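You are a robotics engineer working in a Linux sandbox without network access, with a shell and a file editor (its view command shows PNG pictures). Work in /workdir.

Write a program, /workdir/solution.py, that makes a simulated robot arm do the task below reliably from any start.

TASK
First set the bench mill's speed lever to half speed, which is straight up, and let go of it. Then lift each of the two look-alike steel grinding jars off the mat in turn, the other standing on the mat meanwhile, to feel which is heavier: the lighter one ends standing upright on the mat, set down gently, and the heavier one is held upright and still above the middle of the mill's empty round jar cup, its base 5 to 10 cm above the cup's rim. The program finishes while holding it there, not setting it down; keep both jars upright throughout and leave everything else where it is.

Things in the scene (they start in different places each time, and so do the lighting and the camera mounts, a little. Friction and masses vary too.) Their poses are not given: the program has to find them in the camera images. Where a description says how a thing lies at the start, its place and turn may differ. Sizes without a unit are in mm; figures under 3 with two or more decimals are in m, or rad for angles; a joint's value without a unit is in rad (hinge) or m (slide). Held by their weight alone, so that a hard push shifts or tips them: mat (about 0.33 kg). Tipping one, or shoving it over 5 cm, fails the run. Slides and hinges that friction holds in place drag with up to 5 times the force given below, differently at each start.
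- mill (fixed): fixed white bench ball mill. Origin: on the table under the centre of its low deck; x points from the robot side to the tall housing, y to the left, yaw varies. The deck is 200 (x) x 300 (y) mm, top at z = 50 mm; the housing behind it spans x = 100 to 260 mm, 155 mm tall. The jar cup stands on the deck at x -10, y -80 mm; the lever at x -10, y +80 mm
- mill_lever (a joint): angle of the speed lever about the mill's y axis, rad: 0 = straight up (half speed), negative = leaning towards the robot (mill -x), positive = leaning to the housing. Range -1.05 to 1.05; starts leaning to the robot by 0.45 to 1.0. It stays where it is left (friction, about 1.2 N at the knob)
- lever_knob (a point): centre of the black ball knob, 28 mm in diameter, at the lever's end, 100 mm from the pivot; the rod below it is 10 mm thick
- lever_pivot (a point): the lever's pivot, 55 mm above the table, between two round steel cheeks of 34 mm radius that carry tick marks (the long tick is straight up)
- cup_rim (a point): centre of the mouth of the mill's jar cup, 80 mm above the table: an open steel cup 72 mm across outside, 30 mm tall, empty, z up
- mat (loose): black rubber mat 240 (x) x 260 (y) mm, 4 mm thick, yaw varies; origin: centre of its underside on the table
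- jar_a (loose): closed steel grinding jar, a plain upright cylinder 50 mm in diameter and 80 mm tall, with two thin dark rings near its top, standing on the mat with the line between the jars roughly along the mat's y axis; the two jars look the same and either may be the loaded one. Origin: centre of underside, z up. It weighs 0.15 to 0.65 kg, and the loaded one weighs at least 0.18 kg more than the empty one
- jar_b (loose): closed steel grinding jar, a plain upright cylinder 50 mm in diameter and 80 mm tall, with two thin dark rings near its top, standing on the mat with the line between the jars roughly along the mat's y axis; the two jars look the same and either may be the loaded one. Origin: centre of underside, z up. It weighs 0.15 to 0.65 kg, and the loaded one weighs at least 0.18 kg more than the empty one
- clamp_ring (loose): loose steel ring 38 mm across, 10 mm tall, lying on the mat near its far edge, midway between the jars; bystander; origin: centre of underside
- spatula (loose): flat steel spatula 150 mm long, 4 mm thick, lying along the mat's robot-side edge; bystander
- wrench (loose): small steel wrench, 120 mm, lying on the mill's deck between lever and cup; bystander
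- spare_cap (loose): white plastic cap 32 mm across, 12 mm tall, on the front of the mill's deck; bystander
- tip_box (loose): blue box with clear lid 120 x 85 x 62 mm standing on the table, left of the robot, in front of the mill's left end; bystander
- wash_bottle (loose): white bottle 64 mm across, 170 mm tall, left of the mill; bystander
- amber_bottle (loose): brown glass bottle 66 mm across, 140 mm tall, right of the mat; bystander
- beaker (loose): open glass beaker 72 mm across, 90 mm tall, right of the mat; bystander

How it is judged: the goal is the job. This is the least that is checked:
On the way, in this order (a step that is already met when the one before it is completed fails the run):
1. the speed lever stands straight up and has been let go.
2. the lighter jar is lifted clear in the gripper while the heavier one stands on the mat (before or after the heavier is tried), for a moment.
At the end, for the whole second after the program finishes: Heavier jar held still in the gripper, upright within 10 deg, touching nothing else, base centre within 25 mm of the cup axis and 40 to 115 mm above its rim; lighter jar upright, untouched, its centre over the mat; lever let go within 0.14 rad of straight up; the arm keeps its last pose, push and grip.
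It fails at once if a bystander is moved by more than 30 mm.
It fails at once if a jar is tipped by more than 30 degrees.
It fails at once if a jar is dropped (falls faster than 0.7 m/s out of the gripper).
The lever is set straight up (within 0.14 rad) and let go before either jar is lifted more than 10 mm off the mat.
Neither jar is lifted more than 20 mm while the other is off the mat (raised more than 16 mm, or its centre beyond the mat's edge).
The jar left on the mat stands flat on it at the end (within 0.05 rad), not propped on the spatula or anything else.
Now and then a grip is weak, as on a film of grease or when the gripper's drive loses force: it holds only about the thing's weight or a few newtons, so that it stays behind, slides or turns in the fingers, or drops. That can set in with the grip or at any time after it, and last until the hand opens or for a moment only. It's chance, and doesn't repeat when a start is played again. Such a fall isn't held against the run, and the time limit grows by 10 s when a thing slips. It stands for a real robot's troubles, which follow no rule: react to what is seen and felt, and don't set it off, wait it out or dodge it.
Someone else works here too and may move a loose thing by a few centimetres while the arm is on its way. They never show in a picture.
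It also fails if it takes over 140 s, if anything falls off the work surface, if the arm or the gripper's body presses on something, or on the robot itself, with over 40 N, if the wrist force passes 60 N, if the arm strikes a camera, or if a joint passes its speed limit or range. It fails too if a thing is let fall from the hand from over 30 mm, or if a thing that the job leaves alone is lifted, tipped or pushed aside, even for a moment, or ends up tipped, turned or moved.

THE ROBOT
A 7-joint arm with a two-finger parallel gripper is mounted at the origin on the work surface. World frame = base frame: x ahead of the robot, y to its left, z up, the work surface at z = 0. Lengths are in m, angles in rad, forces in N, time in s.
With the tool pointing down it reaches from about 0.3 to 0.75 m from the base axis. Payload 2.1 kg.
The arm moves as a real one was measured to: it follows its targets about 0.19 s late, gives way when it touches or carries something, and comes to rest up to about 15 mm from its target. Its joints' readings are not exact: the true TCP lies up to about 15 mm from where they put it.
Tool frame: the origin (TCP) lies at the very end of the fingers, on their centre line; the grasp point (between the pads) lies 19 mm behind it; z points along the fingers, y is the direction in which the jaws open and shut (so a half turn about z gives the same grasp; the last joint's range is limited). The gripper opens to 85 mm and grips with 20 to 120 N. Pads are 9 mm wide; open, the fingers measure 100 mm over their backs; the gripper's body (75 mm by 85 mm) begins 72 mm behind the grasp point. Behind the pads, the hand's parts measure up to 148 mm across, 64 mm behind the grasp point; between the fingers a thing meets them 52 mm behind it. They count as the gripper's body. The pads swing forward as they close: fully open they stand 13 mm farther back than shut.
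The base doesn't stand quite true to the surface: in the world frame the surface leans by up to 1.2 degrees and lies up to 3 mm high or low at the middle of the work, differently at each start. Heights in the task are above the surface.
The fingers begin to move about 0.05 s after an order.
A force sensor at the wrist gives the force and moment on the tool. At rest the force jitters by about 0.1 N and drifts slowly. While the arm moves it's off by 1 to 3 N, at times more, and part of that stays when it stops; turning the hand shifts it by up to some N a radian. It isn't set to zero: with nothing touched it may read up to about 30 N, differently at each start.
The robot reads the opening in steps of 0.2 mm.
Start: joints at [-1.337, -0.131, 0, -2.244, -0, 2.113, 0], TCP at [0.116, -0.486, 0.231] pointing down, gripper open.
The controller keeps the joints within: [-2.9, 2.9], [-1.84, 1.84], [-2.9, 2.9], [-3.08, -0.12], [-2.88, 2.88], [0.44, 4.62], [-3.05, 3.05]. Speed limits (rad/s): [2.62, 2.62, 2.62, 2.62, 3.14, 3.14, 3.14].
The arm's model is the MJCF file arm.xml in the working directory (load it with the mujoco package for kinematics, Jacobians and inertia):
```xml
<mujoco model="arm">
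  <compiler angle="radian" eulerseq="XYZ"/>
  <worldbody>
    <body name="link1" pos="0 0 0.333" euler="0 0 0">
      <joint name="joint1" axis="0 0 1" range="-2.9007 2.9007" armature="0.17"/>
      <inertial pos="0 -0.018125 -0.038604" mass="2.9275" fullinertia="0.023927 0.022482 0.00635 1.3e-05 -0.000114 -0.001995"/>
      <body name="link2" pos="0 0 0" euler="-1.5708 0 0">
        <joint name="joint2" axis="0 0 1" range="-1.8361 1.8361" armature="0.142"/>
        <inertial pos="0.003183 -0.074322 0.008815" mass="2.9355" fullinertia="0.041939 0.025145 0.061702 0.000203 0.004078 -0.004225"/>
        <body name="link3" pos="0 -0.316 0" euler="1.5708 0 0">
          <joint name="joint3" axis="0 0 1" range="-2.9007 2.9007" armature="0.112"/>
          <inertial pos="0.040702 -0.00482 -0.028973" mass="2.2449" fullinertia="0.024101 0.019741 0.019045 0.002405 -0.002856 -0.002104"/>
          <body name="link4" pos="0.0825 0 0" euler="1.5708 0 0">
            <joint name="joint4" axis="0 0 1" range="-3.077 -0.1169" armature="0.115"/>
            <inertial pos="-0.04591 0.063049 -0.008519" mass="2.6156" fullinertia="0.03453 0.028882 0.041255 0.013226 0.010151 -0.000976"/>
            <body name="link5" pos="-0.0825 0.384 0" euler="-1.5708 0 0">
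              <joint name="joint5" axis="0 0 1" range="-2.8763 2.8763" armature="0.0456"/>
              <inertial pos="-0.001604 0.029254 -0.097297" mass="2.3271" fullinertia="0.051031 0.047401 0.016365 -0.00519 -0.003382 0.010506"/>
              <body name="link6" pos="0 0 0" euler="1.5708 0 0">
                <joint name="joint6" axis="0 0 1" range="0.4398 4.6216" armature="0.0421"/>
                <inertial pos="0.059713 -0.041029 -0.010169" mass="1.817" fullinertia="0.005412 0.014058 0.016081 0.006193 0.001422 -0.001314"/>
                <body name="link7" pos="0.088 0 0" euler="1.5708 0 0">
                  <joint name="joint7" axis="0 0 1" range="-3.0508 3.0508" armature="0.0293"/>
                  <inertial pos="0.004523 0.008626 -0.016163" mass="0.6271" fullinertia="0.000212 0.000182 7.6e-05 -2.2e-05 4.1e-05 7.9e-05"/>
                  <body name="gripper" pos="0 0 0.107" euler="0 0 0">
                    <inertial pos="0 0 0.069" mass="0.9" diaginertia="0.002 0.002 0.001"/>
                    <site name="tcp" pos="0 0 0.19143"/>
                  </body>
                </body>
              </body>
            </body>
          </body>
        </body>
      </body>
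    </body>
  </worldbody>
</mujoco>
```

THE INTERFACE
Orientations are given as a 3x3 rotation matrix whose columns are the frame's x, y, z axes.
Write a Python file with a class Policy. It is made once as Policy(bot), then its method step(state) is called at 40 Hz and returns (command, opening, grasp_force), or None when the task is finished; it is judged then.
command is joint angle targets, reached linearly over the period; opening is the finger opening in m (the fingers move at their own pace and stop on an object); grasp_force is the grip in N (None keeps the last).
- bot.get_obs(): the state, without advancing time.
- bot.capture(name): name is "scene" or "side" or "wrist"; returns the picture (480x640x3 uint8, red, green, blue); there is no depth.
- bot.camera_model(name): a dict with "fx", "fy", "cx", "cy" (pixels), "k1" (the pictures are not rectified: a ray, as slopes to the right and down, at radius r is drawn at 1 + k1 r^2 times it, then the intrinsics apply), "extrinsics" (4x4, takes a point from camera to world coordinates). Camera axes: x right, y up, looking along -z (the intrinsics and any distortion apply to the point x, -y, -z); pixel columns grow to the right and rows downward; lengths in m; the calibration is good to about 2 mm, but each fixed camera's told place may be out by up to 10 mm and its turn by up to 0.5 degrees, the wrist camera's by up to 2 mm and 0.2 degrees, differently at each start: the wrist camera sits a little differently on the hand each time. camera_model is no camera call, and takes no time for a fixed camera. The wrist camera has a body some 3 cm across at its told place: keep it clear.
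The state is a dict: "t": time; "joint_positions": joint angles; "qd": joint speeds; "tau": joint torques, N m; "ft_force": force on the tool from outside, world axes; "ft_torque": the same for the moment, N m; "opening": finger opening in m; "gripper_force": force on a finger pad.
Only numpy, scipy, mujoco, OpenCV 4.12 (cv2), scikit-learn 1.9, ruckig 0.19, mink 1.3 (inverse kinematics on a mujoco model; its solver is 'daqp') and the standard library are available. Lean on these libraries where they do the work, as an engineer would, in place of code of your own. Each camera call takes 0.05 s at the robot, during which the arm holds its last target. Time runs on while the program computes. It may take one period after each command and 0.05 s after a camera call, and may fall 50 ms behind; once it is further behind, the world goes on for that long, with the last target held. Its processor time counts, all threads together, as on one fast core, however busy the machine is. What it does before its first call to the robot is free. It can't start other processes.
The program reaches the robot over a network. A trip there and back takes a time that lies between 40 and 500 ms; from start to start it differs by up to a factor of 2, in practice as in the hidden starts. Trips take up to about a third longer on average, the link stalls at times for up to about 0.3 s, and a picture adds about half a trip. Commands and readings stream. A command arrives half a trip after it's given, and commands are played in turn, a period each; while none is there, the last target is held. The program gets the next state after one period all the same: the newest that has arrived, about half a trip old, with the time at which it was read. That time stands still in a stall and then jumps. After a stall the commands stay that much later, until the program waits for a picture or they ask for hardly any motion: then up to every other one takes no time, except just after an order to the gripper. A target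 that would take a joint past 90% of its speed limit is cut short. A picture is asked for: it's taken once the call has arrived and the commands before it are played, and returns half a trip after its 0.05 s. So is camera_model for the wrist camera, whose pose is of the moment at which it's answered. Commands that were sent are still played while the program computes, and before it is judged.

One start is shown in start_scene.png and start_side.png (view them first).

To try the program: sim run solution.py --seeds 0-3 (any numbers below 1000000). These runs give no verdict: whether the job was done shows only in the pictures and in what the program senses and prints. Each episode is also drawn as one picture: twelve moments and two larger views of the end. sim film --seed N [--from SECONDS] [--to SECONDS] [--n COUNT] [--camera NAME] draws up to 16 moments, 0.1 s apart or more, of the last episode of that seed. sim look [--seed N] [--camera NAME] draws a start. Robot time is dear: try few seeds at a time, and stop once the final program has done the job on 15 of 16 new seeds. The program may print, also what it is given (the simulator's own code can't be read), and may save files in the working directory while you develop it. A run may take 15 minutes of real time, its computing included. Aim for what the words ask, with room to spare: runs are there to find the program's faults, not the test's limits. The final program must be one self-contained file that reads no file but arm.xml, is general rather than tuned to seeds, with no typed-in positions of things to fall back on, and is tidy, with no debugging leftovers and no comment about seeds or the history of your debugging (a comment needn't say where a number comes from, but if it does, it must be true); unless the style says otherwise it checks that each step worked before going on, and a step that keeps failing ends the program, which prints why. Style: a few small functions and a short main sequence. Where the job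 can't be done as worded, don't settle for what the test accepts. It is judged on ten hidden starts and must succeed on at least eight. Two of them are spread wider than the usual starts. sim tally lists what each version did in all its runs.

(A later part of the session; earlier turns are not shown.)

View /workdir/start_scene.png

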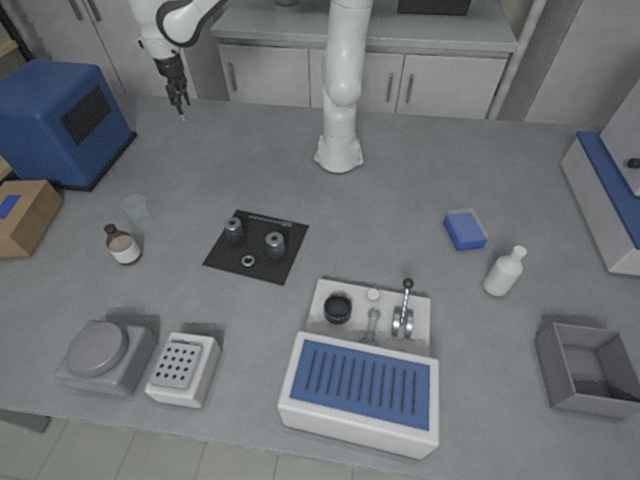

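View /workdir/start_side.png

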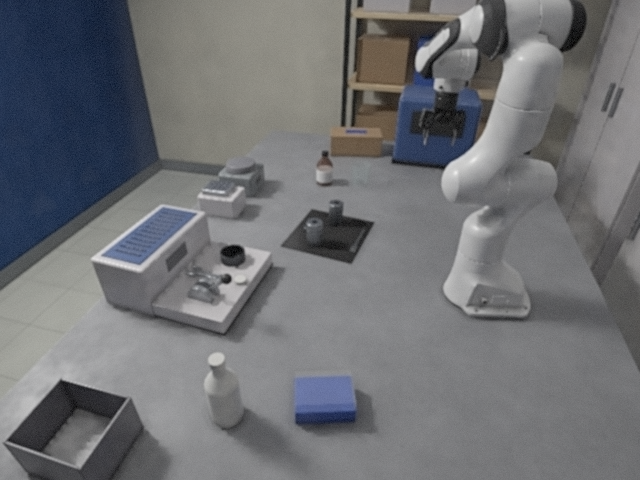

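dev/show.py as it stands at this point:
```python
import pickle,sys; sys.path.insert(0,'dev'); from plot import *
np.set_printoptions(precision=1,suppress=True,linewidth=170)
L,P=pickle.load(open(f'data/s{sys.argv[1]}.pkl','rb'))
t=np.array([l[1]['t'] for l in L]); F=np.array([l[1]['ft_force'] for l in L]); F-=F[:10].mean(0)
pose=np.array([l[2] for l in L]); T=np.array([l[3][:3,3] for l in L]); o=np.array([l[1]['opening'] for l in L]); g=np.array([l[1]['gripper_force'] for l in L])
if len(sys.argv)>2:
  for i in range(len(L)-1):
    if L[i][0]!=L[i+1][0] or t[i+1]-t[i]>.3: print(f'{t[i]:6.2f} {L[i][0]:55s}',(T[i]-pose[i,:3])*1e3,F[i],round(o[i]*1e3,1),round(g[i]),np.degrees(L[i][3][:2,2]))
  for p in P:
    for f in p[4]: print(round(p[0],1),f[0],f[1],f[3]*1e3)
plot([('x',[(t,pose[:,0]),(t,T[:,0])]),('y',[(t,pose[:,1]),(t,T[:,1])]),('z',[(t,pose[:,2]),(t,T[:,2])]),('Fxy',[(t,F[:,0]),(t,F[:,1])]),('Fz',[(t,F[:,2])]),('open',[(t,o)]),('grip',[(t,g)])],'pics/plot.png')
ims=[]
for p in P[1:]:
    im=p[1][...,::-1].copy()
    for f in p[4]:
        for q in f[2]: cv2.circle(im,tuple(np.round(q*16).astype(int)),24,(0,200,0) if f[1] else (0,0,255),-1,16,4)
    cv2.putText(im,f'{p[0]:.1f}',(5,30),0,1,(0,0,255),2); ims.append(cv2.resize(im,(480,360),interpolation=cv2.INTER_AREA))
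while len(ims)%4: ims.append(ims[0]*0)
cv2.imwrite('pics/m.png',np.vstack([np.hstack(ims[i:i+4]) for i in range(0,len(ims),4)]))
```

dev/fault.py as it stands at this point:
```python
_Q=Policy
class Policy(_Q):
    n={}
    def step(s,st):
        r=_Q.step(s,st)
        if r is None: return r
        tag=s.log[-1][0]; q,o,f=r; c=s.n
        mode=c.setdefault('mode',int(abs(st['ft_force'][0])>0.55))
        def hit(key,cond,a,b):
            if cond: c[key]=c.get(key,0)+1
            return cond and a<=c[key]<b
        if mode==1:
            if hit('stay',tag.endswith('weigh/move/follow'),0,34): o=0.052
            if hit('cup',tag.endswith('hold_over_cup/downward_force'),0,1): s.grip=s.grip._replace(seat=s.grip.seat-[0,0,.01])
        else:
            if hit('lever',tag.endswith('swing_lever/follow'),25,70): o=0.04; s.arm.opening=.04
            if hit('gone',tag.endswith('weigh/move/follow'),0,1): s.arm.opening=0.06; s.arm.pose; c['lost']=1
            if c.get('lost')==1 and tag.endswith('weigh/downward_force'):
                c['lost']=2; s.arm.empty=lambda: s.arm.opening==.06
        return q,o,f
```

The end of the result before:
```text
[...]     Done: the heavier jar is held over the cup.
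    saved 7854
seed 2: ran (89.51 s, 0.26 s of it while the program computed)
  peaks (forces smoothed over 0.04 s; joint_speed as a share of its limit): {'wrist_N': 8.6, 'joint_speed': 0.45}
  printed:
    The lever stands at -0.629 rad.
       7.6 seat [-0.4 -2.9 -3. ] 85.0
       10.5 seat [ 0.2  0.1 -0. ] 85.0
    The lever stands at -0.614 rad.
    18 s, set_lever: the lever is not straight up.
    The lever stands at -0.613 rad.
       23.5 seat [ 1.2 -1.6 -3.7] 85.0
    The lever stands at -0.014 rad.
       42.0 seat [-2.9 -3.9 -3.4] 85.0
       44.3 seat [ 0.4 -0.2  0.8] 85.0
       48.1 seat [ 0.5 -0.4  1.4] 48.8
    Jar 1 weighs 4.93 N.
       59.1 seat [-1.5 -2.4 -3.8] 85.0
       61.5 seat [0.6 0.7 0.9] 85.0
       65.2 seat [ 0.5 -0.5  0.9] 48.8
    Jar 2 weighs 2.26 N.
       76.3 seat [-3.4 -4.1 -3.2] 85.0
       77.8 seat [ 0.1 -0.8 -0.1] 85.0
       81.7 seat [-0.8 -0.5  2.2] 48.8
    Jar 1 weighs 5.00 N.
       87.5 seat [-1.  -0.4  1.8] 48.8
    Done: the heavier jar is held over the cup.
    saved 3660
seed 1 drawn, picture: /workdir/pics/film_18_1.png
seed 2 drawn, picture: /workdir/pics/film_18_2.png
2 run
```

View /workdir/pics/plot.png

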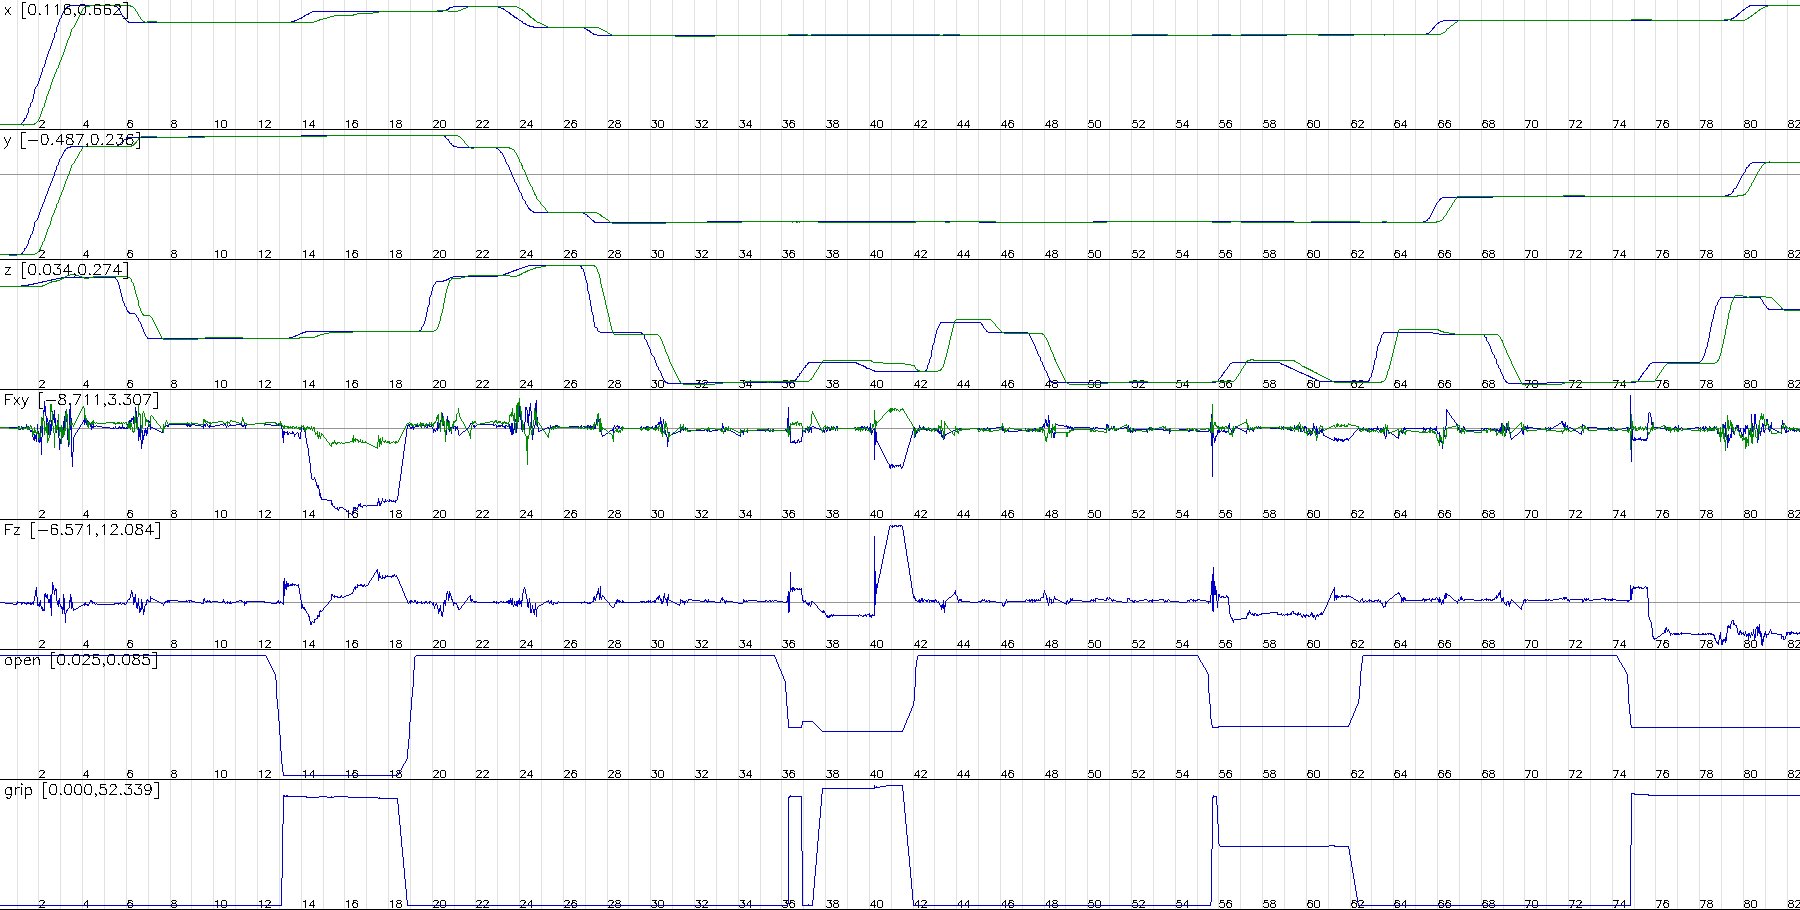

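```bash
cd /workdir; cat > dev/fault.py <<'E'
_Q=Policy
class Policy(_Q):
    n={}
    def step(s,st):
        r=_Q.step(s,st)
        if r is None: return r
        tag=s.log[-1][0]; c=s.n; a=s.arm
        if tag.endswith('hold_over_cup/downward_force') and 'cup' not in c: c['cup']=1; s.grip=s.grip._replace(seat=s.grip.seat-[0,0,.01])
        if tag.endswith('weigh/move/follow') and 'gone' not in c: c['gone']=1; a.opening=.06; a.empty=lambda: a.opening==.06 or a.state['opening']<.015
        return a.command()
E
cat solution.py dev/wrap.py dev/fault.py > dev/faulty.py; sim run dev/faulty.py --seeds 4 | tee dev/last.txt; awk '/^seed [0-9]+: /{s=$2; sub(":","",s)} /saved/{system("mv data/r_"$2".pkl data/sf"s".pkl")}' dev/last.txt; python dev/show.py f4
```

View /workdir/pics/plot.png

```bash
cd /workdir; cat solution.py
```

```text
seed 4: ran (100.82 s, 0.47 s of it while the program computed)
  peaks (forces smoothed over 0.04 s; joint_speed as a share of its limit): {'wrist_N': 9.83, 'joint_speed': 0.43}
  printed:
    The lever stands at -0.809 rad.
       7.4 seat [ 0.1 -3.4 -4.8] 85.0
       10.5 seat [0.3 0.1 0.4] 85.0
    The lever stands at 0.001 rad.
       31.1 seat [-2.3 -1.7 -6. ] 85.0
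       32.7 seat [ 1.5 -0.   0.9] 85.0
       34.6 seat [-0.  -1.1 -0.3] 85.0
    38 s, weigh: the jar has left the fingers.
       46.9 seat [-3.4 -2.5 -6. ] 85.0
       48.5 seat [ 0.1 -0.9  0.7] 85.0
       52.2 seat [ 0.  -0.2  0.8] 48.8
    Jar 1 weighs 1.96 N.
       63.1 seat [-4.8 -3.  -6.2] 85.0
       65.5 seat [-0.1  0.1  0.4] 85.0
       69.3 seat [ 0.1 -0.3  1.1] 48.8
    Jar 2 weighs 4.69 N.
       74.3 seat [ 0.  -0.3  0.8] 48.8
    74 s, hold_over_cup: the jar has slipped in the fingers.
       88.5 seat [-2.2 -1.7 -5.9] 85.0
       90.0 seat [ 1.  -0.8  0.4] 85.0
       93.8 seat [ 1.1 -0.2  1. ] 48.8
    Jar 2 weighs 4.76 N.
       98.8 seat [ 0.8 -0.1  0.6] 48.8
    Done: the heavier jar is held over the cup.
    saved 59964
seed 4 drawn, picture: /workdir/pics/film_19_4.png
1 run
```

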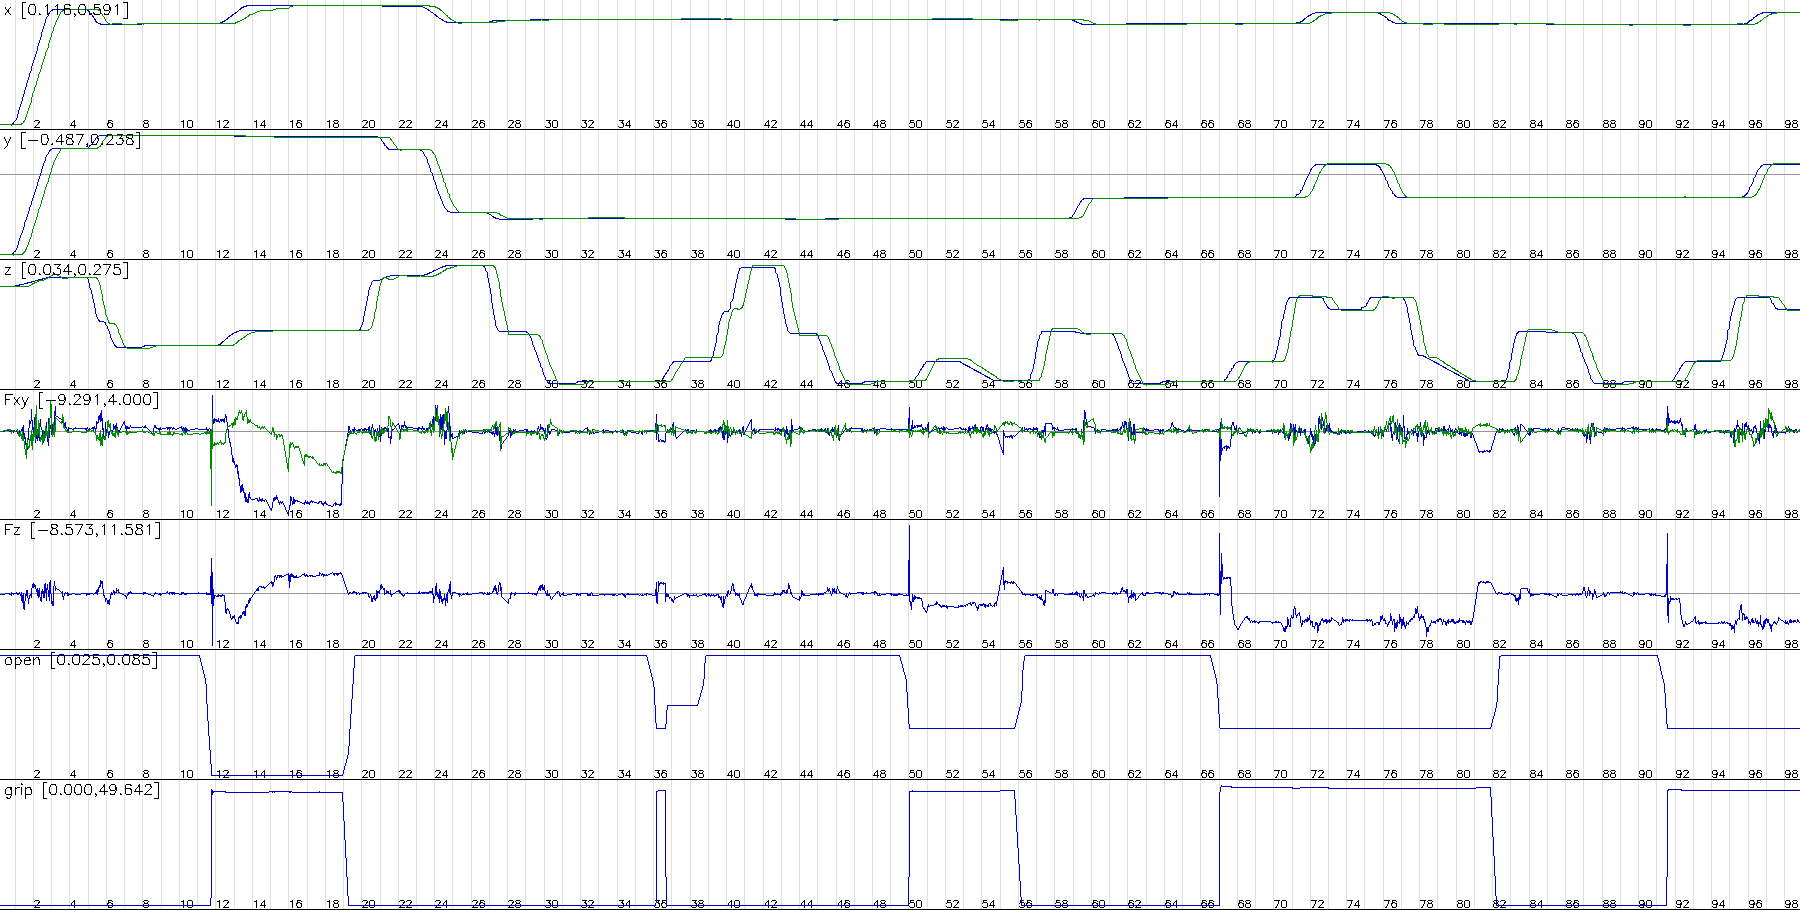

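```text
"""Set the mill's lever upright, weigh both jars, and hold the heavier one over the cup.

A fixed camera gives rough places; outlines fitted to wrist pictures give exact ones.
Whatever takes robot time is a generator that yields once per control period.
"""
from collections import deque, namedtuple
from itertools import cycle

import cv2
import mink
import mujoco
import numpy as np
from ruckig import InputParameter, Ruckig, Synchronization, Trajectory
from scipy.ndimage import map_coordinates
from scipy.optimize import least_squares
from scipy.spatial.transform import Rotation

PERIOD = 0.025
TRIES = 4
UP = np.array([0.0, 0.0, 1.0])

# Sizes of things; points on the mill are in the mill's frame.
MAT_SIZE, MAT_TOP = (0.24, 0.26), 0.004
PANEL_SIZE, PANEL = (0.115, 0.255), np.array([0.18, 0.0, 0.155])
DECK_HALF, DECK_TOP = (0.10, 0.15), 0.05
CUP, CUP_RADIUS = np.array([-0.01, -0.08, 0.08]), 0.036
PIVOT, LEVER_LENGTH, KNOB_RADIUS = np.array([-0.01, 0.08, 0.055]), 0.10, 0.014
JAR_HEIGHT, JAR_RADIUS, BEVEL, DOT_RADIUS = 0.08, 0.025, 0.0005, 0.01
BLUR = 0.00015  # blur makes a dark ball look this much smaller

# How the job is done.
OPEN, GRIP_FORCE, REACH = 0.085, 45.0, 0.74
KNOB_DEPTH, JAR_DEPTH = 0.016, 0.052  # fingertips below the knob's centre, below the jar's lid
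LEVER_TOLERANCE, CENTRE_TOLERANCE, SLIP_TOLERANCE = 0.05, 0.0015, 0.005
LIFT, HOLD_HEIGHT, CARRY_HEIGHT = 0.04, 0.075, 0.18
TYPICAL_WEIGHT, LEAST_WEIGHT, CLEAR_DIFFERENCE = 3.5, 0.9, 1.0

# The arm yields like springs in its joints and at its flange, and its joints stick.
JOINT_STIFFNESS = np.diag([40.0, 30, 50, 25, 35, 25, 10])
FLANGE_STIFFNESS = np.diag([400.0, 400, 400, 15, 15, 15])
FRICTION = np.array([0.55, 1.05, 0.6, 0.92, 0.5, 0.68, 0.37])
UNMODELLED_WEIGHT = 1.1

# A jar in the hand: which one, and the tool's place, the force reading and the lid's seat at the grip.
Grip = namedtuple("Grip", "jar stand tare seat")


class Setback(Exception):
    """A step did not work, and may be tried again."""


class Failure(Exception):
    """The job cannot go on."""


def check(condition, trouble):
    if not condition:
        raise Setback(trouble)


# ---------------------------------------------------------------- outlines
# A frame is (x, y, z, rotation vector). An outline is a pair of arrays: points on
# an edge, and the directions from them towards the edge's brighter side.

def place(frame, points):
    return frame[:3] + Rotation.from_rotvec(frame[3:]).apply(points)


def knob_centre(mill, angle, sideways=0.0):
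    return place(mill, PIVOT + [LEVER_LENGTH * np.sin(angle), sideways, LEVER_LENGTH * np.cos(angle)])


def dark_disc(centre, radius, axis=UP):
    across = np.cross(axis, [1.0, 0, 0])
    plane = np.array([across, np.cross(axis, across)])
    plane /= np.linalg.norm(plane, axis=1, keepdims=True)
    angles = np.linspace(0, 2 * np.pi, 32, endpoint=False)
    outward = np.c_[np.cos(angles), np.sin(angles)] @ plane
    return np.stack([centre + radius * outward, outward])


def ball_outline(view, centre, radius=KNOB_RADIUS):
    return dark_disc(centre, radius, centre - view.pose[:3, 3])


def dot_outline(centre):
    """The grey dot in the middle of a jar's lid."""
    return dark_disc(centre, DOT_RADIUS)


def lid_outline(centre):
    rim = dark_disc(centre, JAR_RADIUS - BEVEL)
    rim[1] *= -1
    return np.hstack([rim, dot_outline(centre)])


def mill_outline(mill):
    """The white deck's three free edges and the dark cup."""
    (x, y), along = DECK_HALF, np.linspace(-0.9, 0.9, 24)
    edges = [([-x, s * y, DECK_TOP], [1, 0, 0]) for s in along]
    edges += [([s * x, side * y, DECK_TOP], [0, -side, 0]) for side in (-1, 1) for s in along]
    points, inward = np.hstack([np.swapaxes(edges, 0, 1), dark_disc(CUP, CUP_RADIUS)])
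    return np.stack([place(mill, points), Rotation.from_rotvec(mill[3:]).apply(inward)])


def grid(reach, step):
    offsets = np.arange(-reach, reach + step / 2, step)
    return np.array([[x, y, 0.0] for x in offsets for y in offsets])


# ---------------------------------------------------------------- vision

class View:
    """A picture, with the model and pose of the camera that took it."""

    def __init__(self, image, model, pose):
        self.image, self.model, self.pose = image, model, np.array(pose)
        grey = cv2.cvtColor(image, cv2.COLOR_RGB2GRAY).astype(np.float32)
        self.grey = cv2.GaussianBlur(grey, (0, 0), 0.8)

    def project(self, points):
        local, m = (points - self.pose[:3, 3]) @ self.pose[:3, :3], self.model
        ray = local[..., :2] * [1, -1] / -local[..., 2:]
        bend = 1 + m["k1"] * np.minimum((ray ** 2).sum(-1, keepdims=True), 2)
        return ray * bend * [m["fx"], m["fy"]] + [m["cx"], m["cy"]]

    def sample(self, pixels):
        return map_coordinates(self.grey, [pixels[..., 1], pixels[..., 0]], order=1, mode="nearest")

    def contrast(self, points, bright):
        """How well an outline matches the picture, from -1 to 1."""
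        light, dark = (self.sample(self.project(points + gap * bright)) for gap in (0.003, -0.003))
        return np.tanh((light - dark) / 25).mean(-1)

    def best_shift(self, outline, shifts):
        return shifts[self.contrast(outline[0] + shifts[:, None], outline[1]).argmax()]

    def fit(self, name, outline, params, least_share=0.55):
        """Refine params so that outline(params) lies on the picture's edges."""
        for reach in (8, 4, 3):
            points, bright = outline(params)
            pixels = self.project(points)
            normal = self.project(points + 1e-3 * bright) - pixels
            normal /= np.linalg.norm(normal, axis=1, keepdims=True)
            steps = np.arange(-reach, reach + 0.1, 0.25)[:, None, None]
            rise = self.sample(pixels + (steps + 0.75) * normal) - self.sample(pixels + (steps - 0.75) * normal)
            edge, seen = pixels + steps[rise.argmax(0), 0] * normal, rise.max(0) > 5
            check(seen.mean() >= least_share, f"the {name} is not in sight")
            result = least_squares(lambda p: ((self.project(outline(p)[0]) - edge) * normal).sum(1)[seen],
                                   params, loss="cauchy", f_scale=0.7, x_scale="jac", max_nfev=20)
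            params = result.x
        check((np.abs(result.fun) < 1.2).sum() >= least_share * len(seen), f"the {name} is not in sight")
        return params


def find_rectangle(view, name, mask_of, size, height):
    """The rough frame of a level rectangle, found in a top-down warp of the picture."""
    cell, corner = 0.002, np.array([0.1, -0.65])
    plane = np.dstack([np.moveaxis(np.mgrid[:480, :650], 0, -1) * cell + corner, np.full((480, 650), height)])
    top = cv2.remap(view.image, view.project(plane).astype(np.float32), None, cv2.INTER_LINEAR,
                    borderValue=(128, 128, 128))
    found = []
    for mask in mask_of(cv2.cvtColor(cv2.GaussianBlur(top, (0, 0), 1), cv2.COLOR_RGB2HSV)):
        for contour in cv2.findContours(mask, cv2.RETR_LIST, cv2.CHAIN_APPROX_SIMPLE)[0]:
            if cv2.contourArea(contour) * cell ** 2 < 0.5 * np.prod(size):
                continue
            box = cv2.boxPoints(cv2.minAreaRect(contour))[:, ::-1] * cell + corner
            sides = sorted(np.diff(box[:3], axis=0), key=lambda s: -abs(s[0]) / np.linalg.norm(s))
            frame = [*box.mean(0), height, 0, 0, np.arctan(sides[0][1] / sides[0][0])]
            found.append((np.abs(np.linalg.norm(sides, axis=1) - size).sum(), frame))
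    check(found and min(found)[0] < 0.06, f"the {name} is not in sight")
    return np.array(min(found)[1])


def black(hsv):
    return [cv2.inRange(hsv, (0, 0, 0), (180, 255, value)) for value in range(15, 110, 10)]


def blue(hsv):
    return [cv2.inRange(hsv, (95, saturation, 25), (130, 255, 255)) for saturation in (15, 25, 35, 50, 75, 110)]


def find_lever(view, mill):
    """The mill's frame, the lever's angle and the knob's centre."""
    mill = mill + np.r_[view.best_shift(mill_outline(mill), grid(0.056, 0.004)), 0, 0, 0]
    mill = view.fit("mill", mill_outline, mill)
    guess = max(np.arange(-1.1, 1.1, 0.02), key=lambda a: view.contrast(*ball_outline(view, knob_centre(mill, a))))
    angle, sideways, _ = view.fit("knob", lambda p: ball_outline(view, knob_centre(mill, *p[:2]), p[2]),
                                  [guess, 0, KNOB_RADIUS])
    return mill, angle, knob_centre(mill, angle, sideways)


def find_lid(view, near, shifts, avoid=None):
    """The centre of a standing jar's lid, at one of the shifts from a point."""
    if avoid is not None:
        shifts = shifts[np.linalg.norm((near + shifts - avoid)[:, :2], axis=1) > 2 * JAR_RADIUS]
    guess = near + view.best_shift(lid_outline(near), shifts)
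    lid = view.fit("jar", lid_outline, guess)
    check(abs(lid[2] - guess[2]) < 0.035, "the jar is not in sight")
    return lid


def find_close(view, name, outline, near):
    return view.fit(name, outline, near + view.best_shift(outline(near), grid(0.014, 0.002)))


def close_lid(view, near):
    return find_close(view, "jar", dot_outline, near)


def close_knob(view, near):
    return find_close(view, "knob", lambda centre: ball_outline(view, centre, KNOB_RADIUS - BLUR), near)


# ---------------------------------------------------------------- arm

class Arm:
    """Moves the downward-pointing tool; a pose is (x, y, z, yaw)."""

    def __init__(self, bot):
        self.bot = bot
        model = mujoco.MjModel.from_xml_path("arm.xml")
        self.planned, self.measured = mink.Configuration(model), mink.Configuration(model)
        self.tool_task = mink.FrameTask("tcp", "site", 1.0, 0.5, lm_damping=1.0)
        self.elbow_task = mink.PostureTask(model, [0, 0, 0.02, 0, 0, 0, 0])
        self.elbow_task.set_target(np.zeros(7))
        self.states = deque([bot.get_obs()], maxlen=6)
        self.planned.update(np.array(self.state["joint_positions"]))
        tool = self.tool()
        self.pose = np.r_[tool[:3, 3], np.arctan2(tool[1, 0], tool[0, 0])]
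        self.camera = bot.camera_model("wrist")
        self.camera_mount = np.linalg.inv(tool) @ self.camera["extrinsics"]
        self.drive = np.zeros(7)  # torque that overcomes the joints' friction
        self.load = 0.0  # weight carried
        self.opening = OPEN

    @property
    def state(self):
        return self.states[-1]

    def tool(self):
        self.measured.update(np.array(self.state["joint_positions"]))
        return self.measured.get_transform_frame_to_world("tcp", "site").as_matrix()

    def springs(self):
        """The flange's Jacobian and the arm's stiffness in joint space."""
        model, data, jacobian = self.planned.model, self.planned.data, np.zeros((6, 7))
        mujoco.mj_jacBody(model, data, jacobian[:3], jacobian[3:], model.body("gripper").id)
        return jacobian, JOINT_STIFFNESS + jacobian.T @ FLANGE_STIFFNESS @ jacobian

    def command(self):
        jacobian, stiffness = self.springs()
        torque = self.drive + jacobian[2] * (self.load + UNMODELLED_WEIGHT)
        return self.planned.q + np.linalg.solve(stiffness, torque), self.opening, GRIP_FORCE

    def aim(self, pose):
        self.pose, before = np.array(pose), self.planned.q
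        turn = mink.SO3.from_rpy_radians(np.pi, 0, pose[3])
        self.tool_task.set_target(mink.SE3.from_rotation_and_translation(turn, self.pose[:3]))
        for _ in range(2):
            step = mink.solve_ik(self.planned, [self.tool_task, self.elbow_task], 1.0, "daqp", 1e-6)
            self.planned.integrate_inplace(step, 1.0)
        travel = self.planned.q - before
        self.drive += np.minimum(np.abs(travel) / 0.001, 0.5) * (np.sign(travel) * FRICTION - self.drive)

    def follow(self, poses, load=None, max_force=25.0, until=lambda: False):
        """Run through poses, one a period, until a condition holds; the carried weight changes to load."""
        loads = np.linspace(self.load, self.load if load is None else load, len(poses))
        start = self.recent_force()
        for pose, self.load in zip(poses, loads):
            if until():
                return
            self.aim(pose)
            yield
            check(np.linalg.norm(self.recent_force() - start) < max_force, "the hand ran into something")

    def move(self, point, yaw=None, speed=0.35, **options):
        goal = np.r_[point, self.pose[3] if yaw is None else yaw]
        yield from self.follow(profile(self.pose, goal, [speed] * 3 + [1.3]), **options)

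    def rest(self):
        """Wait until the commands on their way have been played and the arm is still."""
        self.bot.camera_model("wrist")  # answered only after the commands before it
        yield from wait(self.states.maxlen)
        yield from self.until_steady("joint_positions", 6e-4)

    def until_steady(self, reading, spread):
        for _ in range(120):
            fresh = self.state["t"] - self.states[0]["t"] > 0.1
            if fresh and np.max(np.ptp([s[reading] for s in self.states], axis=0)) < spread:
                return
            yield

    def settle(self, tolerance=0.002):
        """Come to rest, and push the joints that stuck short of the pose the rest of the way."""
        yield from self.rest()
        for _ in range(5):
            if np.linalg.norm(self.tool()[:3, 3] - self.pose[:3]) < tolerance:
                return
            error = self.planned.q - self.state["joint_positions"]
            slack = (np.abs(error) > 0.001) & (self.drive * np.sign(error) < 0.7 * FRICTION)
            self.drive = np.where(slack, np.sign(error) * FRICTION, self.drive) + self.springs()[1] @ (error * ~slack)
            yield from wait(4)
            yield from self.rest()

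    def look(self):
        """A wrist picture; the arm must be at rest."""
        return View(self.bot.capture("wrist"), self.camera, self.tool() @ self.camera_mount)

    def seat(self, locate, depth):
        """How far the thing between the fingers is, in tool axes, from lying depth behind their tips."""
        tool = self.tool()
        proper = tool[:3, 3] - depth * tool[:3, 2]
        return (locate(self.look(), proper) - proper) @ tool[:3, :3]

    def straddle(self, target, locate, depth):
        """Lower the open fingers round a thing and centre them on it by sight; returns its seat."""
        yield from self.move(target - depth * UP, speed=0.1, max_force=10)
        yield from self.rest()
        for tolerance in CENTRE_TOLERANCE * np.array([1, 1, 1.5, 2]):
            seat, tool = self.seat(locate, depth), self.tool()
            if np.all(np.abs(seat) < tolerance * np.array([1, 1.5, 3])):
                return seat
            yield from self.move(tool[:3, 3] + tool[:3, :3] @ seat, max_force=10)
            yield from self.settle(0.0015)
        raise Setback("the fingers do not centre")

    def recent_force(self):
        return np.mean([s["ft_force"] for s in self.states], axis=0)

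    def downward_force(self):
        readings = {}
        while len(readings) < 16:
            yield
            readings[self.state["t"]] = -self.state["ft_force"][2]
        return np.mean(list(readings.values()))

    def fingers(self, opening):
        """Order an opening and wait until the fingers have stopped."""
        self.opening = opening
        yield from wait(4)
        yield from self.rest()
        yield from self.until_steady("opening", 5e-4)

    def pinch(self, name, diameter):
        yield from self.fingers(0.0)
        check(abs(self.state["opening"] - diameter) < 0.005, f"the {name} is not squarely in the fingers")

    def empty(self):
        return self.state["opening"] < 0.015


def wait(periods):
    for _ in range(periods):
        yield


def profile(start, goal, speeds):
    """Points of a smooth, straight run from start to goal, one a period."""
    request, run = InputParameter(len(speeds)), Trajectory(len(speeds))
    request.current_position, request.target_position = list(start), list(goal)
    request.max_velocity = speeds
    request.max_acceleration = [max(0.5, 2 * v) for v in speeds]
    request.max_jerk = [max(3.0, 10 * v) for v in speeds]
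    request.synchronization = Synchronization.Phase
    Ruckig(len(speeds)).calculate(request, run)
    return [run.at_time(t)[0] for t in np.linspace(0, run.duration, int(run.duration / PERIOD) + 2)[1:]]


# ---------------------------------------------------------------- the job

class Policy:
    def __init__(self, bot):
        self.bot, self.arm = bot, Arm(bot)
        self.mill = self.mat = None  # frames
        self.lids = []  # where the jars' lids are when they stand
        self.weights = [TYPICAL_WEIGHT, TYPICAL_WEIGHT]
        self.grip = None
        self.job = self.main()

    def step(self, state):
        self.arm.states.append(state)
        try:
            next(self.job)
        except StopIteration:
            return None
        except (Failure, Setback) as trouble:
            print(f"Stopped: {trouble}.")
            return None
        return self.arm.command()

    def main(self):
        yield from self.attempt(self.survey, cycle(["scene", "side"]))
        yield from self.attempt(self.set_lever)
        yield from self.attempt(self.find_jars)
        heavier = yield from self.attempt(self.compare_jars)
        yield from self.attempt(self.hold_over_cup, heavier)
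        print("Done: the heavier jar is held over the cup.")

    def attempt(self, action, *args):
        """Run an action; after a setback, clear the hand and run it again."""
        for _ in range(TRIES):
            try:
                return (yield from action(*args))
            except Setback as trouble:
                print(f"{self.arm.state['t']:.0f} s, {action.__name__}: {trouble}.")
            yield from self.put_back() if self.grip else self.let_go()
        raise Failure(f"{action.__name__} failed {TRIES} times")

    def let_go(self):
        arm = self.arm
        yield from arm.fingers(OPEN)
        yield from arm.move(arm.pose[:3] + UP * np.clip(0.25 - arm.pose[2], 0, 0.1), load=0.0, max_force=50)

    def survey(self, cameras):
        """Find the mat and the mill roughly with the next of the fixed cameras."""
        camera = next(cameras)
        model = self.bot.camera_model(camera)
        view = View(self.bot.capture(camera), model, model["extrinsics"])
        self.mat = find_rectangle(view, "mat", black, MAT_SIZE, MAT_TOP)
        panel = find_rectangle(view, "mill", blue, PANEL_SIZE, PANEL[2])
        self.mill = np.r_[place(panel, -PANEL), panel[3:]]
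        yield

    def look_from(self, point, yaw=None):
        point = np.r_[point[:2] * min(1, REACH / np.linalg.norm(point[:2])), point[2]]
        yield from self.arm.move(point, yaw)
        yield from self.arm.rest()
        return self.arm.look()

    def read_lever(self):
        view = yield from self.look_from(place(self.mill, [0, 0.01, 0.25]), self.mill[5])
        self.mill, angle, knob = find_lever(view, self.mill)
        print(f"The lever stands at {angle:.3f} rad.")
        return angle, knob

    def set_lever(self):
        angle, knob = yield from self.read_lever()
        if abs(angle) > LEVER_TOLERANCE:
            yield from self.swing_lever(angle, knob)
            angle, _ = yield from self.read_lever()
        check(abs(angle) <= LEVER_TOLERANCE, "the lever is not straight up")

    def swing_lever(self, angle, knob):
        """Pinch the knob along the lever's axis, lead it up its arc and let go."""
        arm = self.arm
        yield from arm.move(knob + 0.035 * UP, self.mill[5])
        yield from arm.straddle(knob, close_knob, KNOB_DEPTH)
        offset = arm.tool()[:3, 3] - knob_centre(self.mill, angle)
        yield from arm.pinch("knob", 2 * KNOB_RADIUS)
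        arc = [np.r_[knob_centre(self.mill, a) + offset, arm.pose[3]] for a, in profile([angle], [0.0], [0.6])]
        yield from arm.follow(arc)
        yield from arm.settle()
        arm.drive = np.clip(arm.drive, -FRICTION, FRICTION)  # stop pushing, or the hand springs forward
        yield from wait(12)
        yield from self.let_go()

    def find_jars(self):
        view = yield from self.look_from(place(self.mat, [0, -0.025, 0.27]), self.mat[5] - np.pi / 2)
        middle, shifts = self.mat[:3] + JAR_HEIGHT * UP, grid(0.17, 0.004)
        first = find_lid(view, middle, shifts)
        self.lids = sorted([first, find_lid(view, middle, shifts, avoid=first)], key=lambda lid: lid[1])

    def hover(self, jar):
        """Go above a jar, with the jaws across the line to the other one, and follow it if it was moved."""
        for _ in range(TRIES):
            line = self.lids[0] - self.lids[1]
            yaw = np.clip(np.arctan2(line[1], line[0]), -2.3, -0.8)
            view = yield from self.look_from(self.lids[jar] + 0.05 * UP, yaw)
            self.lids[jar] = find_lid(view, self.lids[jar], grid(0.06, 0.003), avoid=self.lids[1 - jar])
            if np.linalg.norm(self.lids[jar][:2] - self.arm.pose[:2]) < 0.012:
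                return
        raise Setback("the jar does not stay in one place")

    def weigh(self, jar):
        """Grip a jar, lift it clear of the mat and feel its weight."""
        arm = self.arm
        yield from self.hover(jar)
        seat = yield from arm.straddle(self.lids[jar], close_lid, JAR_DEPTH)
        tare = yield from arm.downward_force()
        yield from arm.pinch("jar", 2 * JAR_RADIUS)
        self.grip = Grip(jar, arm.tool()[:3, 3], tare, seat)
        yield from arm.move(arm.pose[:3] + LIFT * UP, speed=0.06, load=self.weights[jar])
        yield from arm.rest()
        weight = (yield from arm.downward_force()) - tare
        self.check_grip(weight)
        self.weights[jar] = weight
        print(f"Jar {jar + 1} weighs {weight:.2f} N.")

    def check_grip(self, weight):
        check(not self.arm.empty(), "the jar has left the fingers")
        check(weight > LEAST_WEIGHT, "the hand does not bear the jar")
        moved = self.arm.seat(close_lid, JAR_DEPTH) - self.grip.seat
        check(np.hypot(moved[0], moved[2]) < SLIP_TOLERANCE, "the jar has slipped in the fingers")

    def carry(self, point):
        """Take the jar to a point by a path that clears the mill; stop if it falls."""
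        arm = self.arm
        height = self.mill[2] + CARRY_HEIGHT + JAR_HEIGHT - JAR_DEPTH
        for stop in np.r_[arm.pose[:2], height], np.r_[point[:2], height], point:
            yield from arm.move(stop, speed=0.25, load=self.weights[self.grip.jar], until=arm.empty)

    def lower(self):
        """Lower the jar onto its place until it is felt to stand, however far it has slid."""
        arm, (_, stand, tare, _) = self.arm, self.grip
        if arm.pose[2] > stand[2] + 2 * LIFT:
            yield from self.carry(stand + JAR_DEPTH * UP)
        for depth in np.arange(0.0, 0.02, 0.004):
            yield from arm.move(stand - depth * UP, speed=0.02, load=0.0,
                                until=lambda: arm.empty() or arm.recent_force()[2] + tare > 1.5)
            yield from arm.rest()
            if arm.empty() or (yield from arm.downward_force()) - tare < 0.5:
                return
        raise Failure("the jar does not come to stand")

    def put_back(self):
        """Set the jar down, let go, and see where it stands."""
        arm, jar = self.arm, self.grip.jar
        if not arm.empty():
            yield from self.lower()
        self.grip, fell = None, arm.empty()
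        yield from self.let_go()
        near, shifts = self.lids[jar], grid(0.04, 0.003)
        view = yield from self.look_from(np.r_[arm.pose[:2], 0.27] if fell else arm.pose[:3])
        if fell:  # it may stand anywhere below the hand, on the table or on the mill's deck
            near = np.r_[arm.pose[:2], self.mat[2] + JAR_HEIGHT]
            shifts = np.vstack([grid(0.16, 0.004) + height * UP for height in (0, DECK_TOP)])
        try:
            self.lids[jar] = find_lid(view, near, shifts, avoid=self.lids[1 - jar])
        except Setback:
            raise Failure(f"jar {jar + 1} is no longer seen standing upright") from None

    def compare_jars(self):
        """Weigh both jars and return the heavier; the second is left in the hand."""
        yield from self.attempt(self.weigh, 0)
        yield from self.put_back()
        yield from self.attempt(self.weigh, 1)
        check(np.ptp(self.weights) > CLEAR_DIFFERENCE, "the jars feel alike")
        return int(np.argmax(self.weights))

    def hold_over_cup(self, jar):
        arm = self.arm
        if self.grip and self.grip.jar != jar:
            yield from self.put_back()
        if not self.grip:
            yield from self.weigh(jar)
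        goal = place(self.mill, CUP) + (HOLD_HEIGHT + JAR_HEIGHT - JAR_DEPTH) * UP
        yield from self.carry(goal)
        yield from arm.settle(0.004)
        self.check_grip((yield from arm.downward_force()) - self.grip.tare)
        check(np.linalg.norm(arm.tool()[:3, 3] - goal) < 0.01, "the hand is not over the cup")
```

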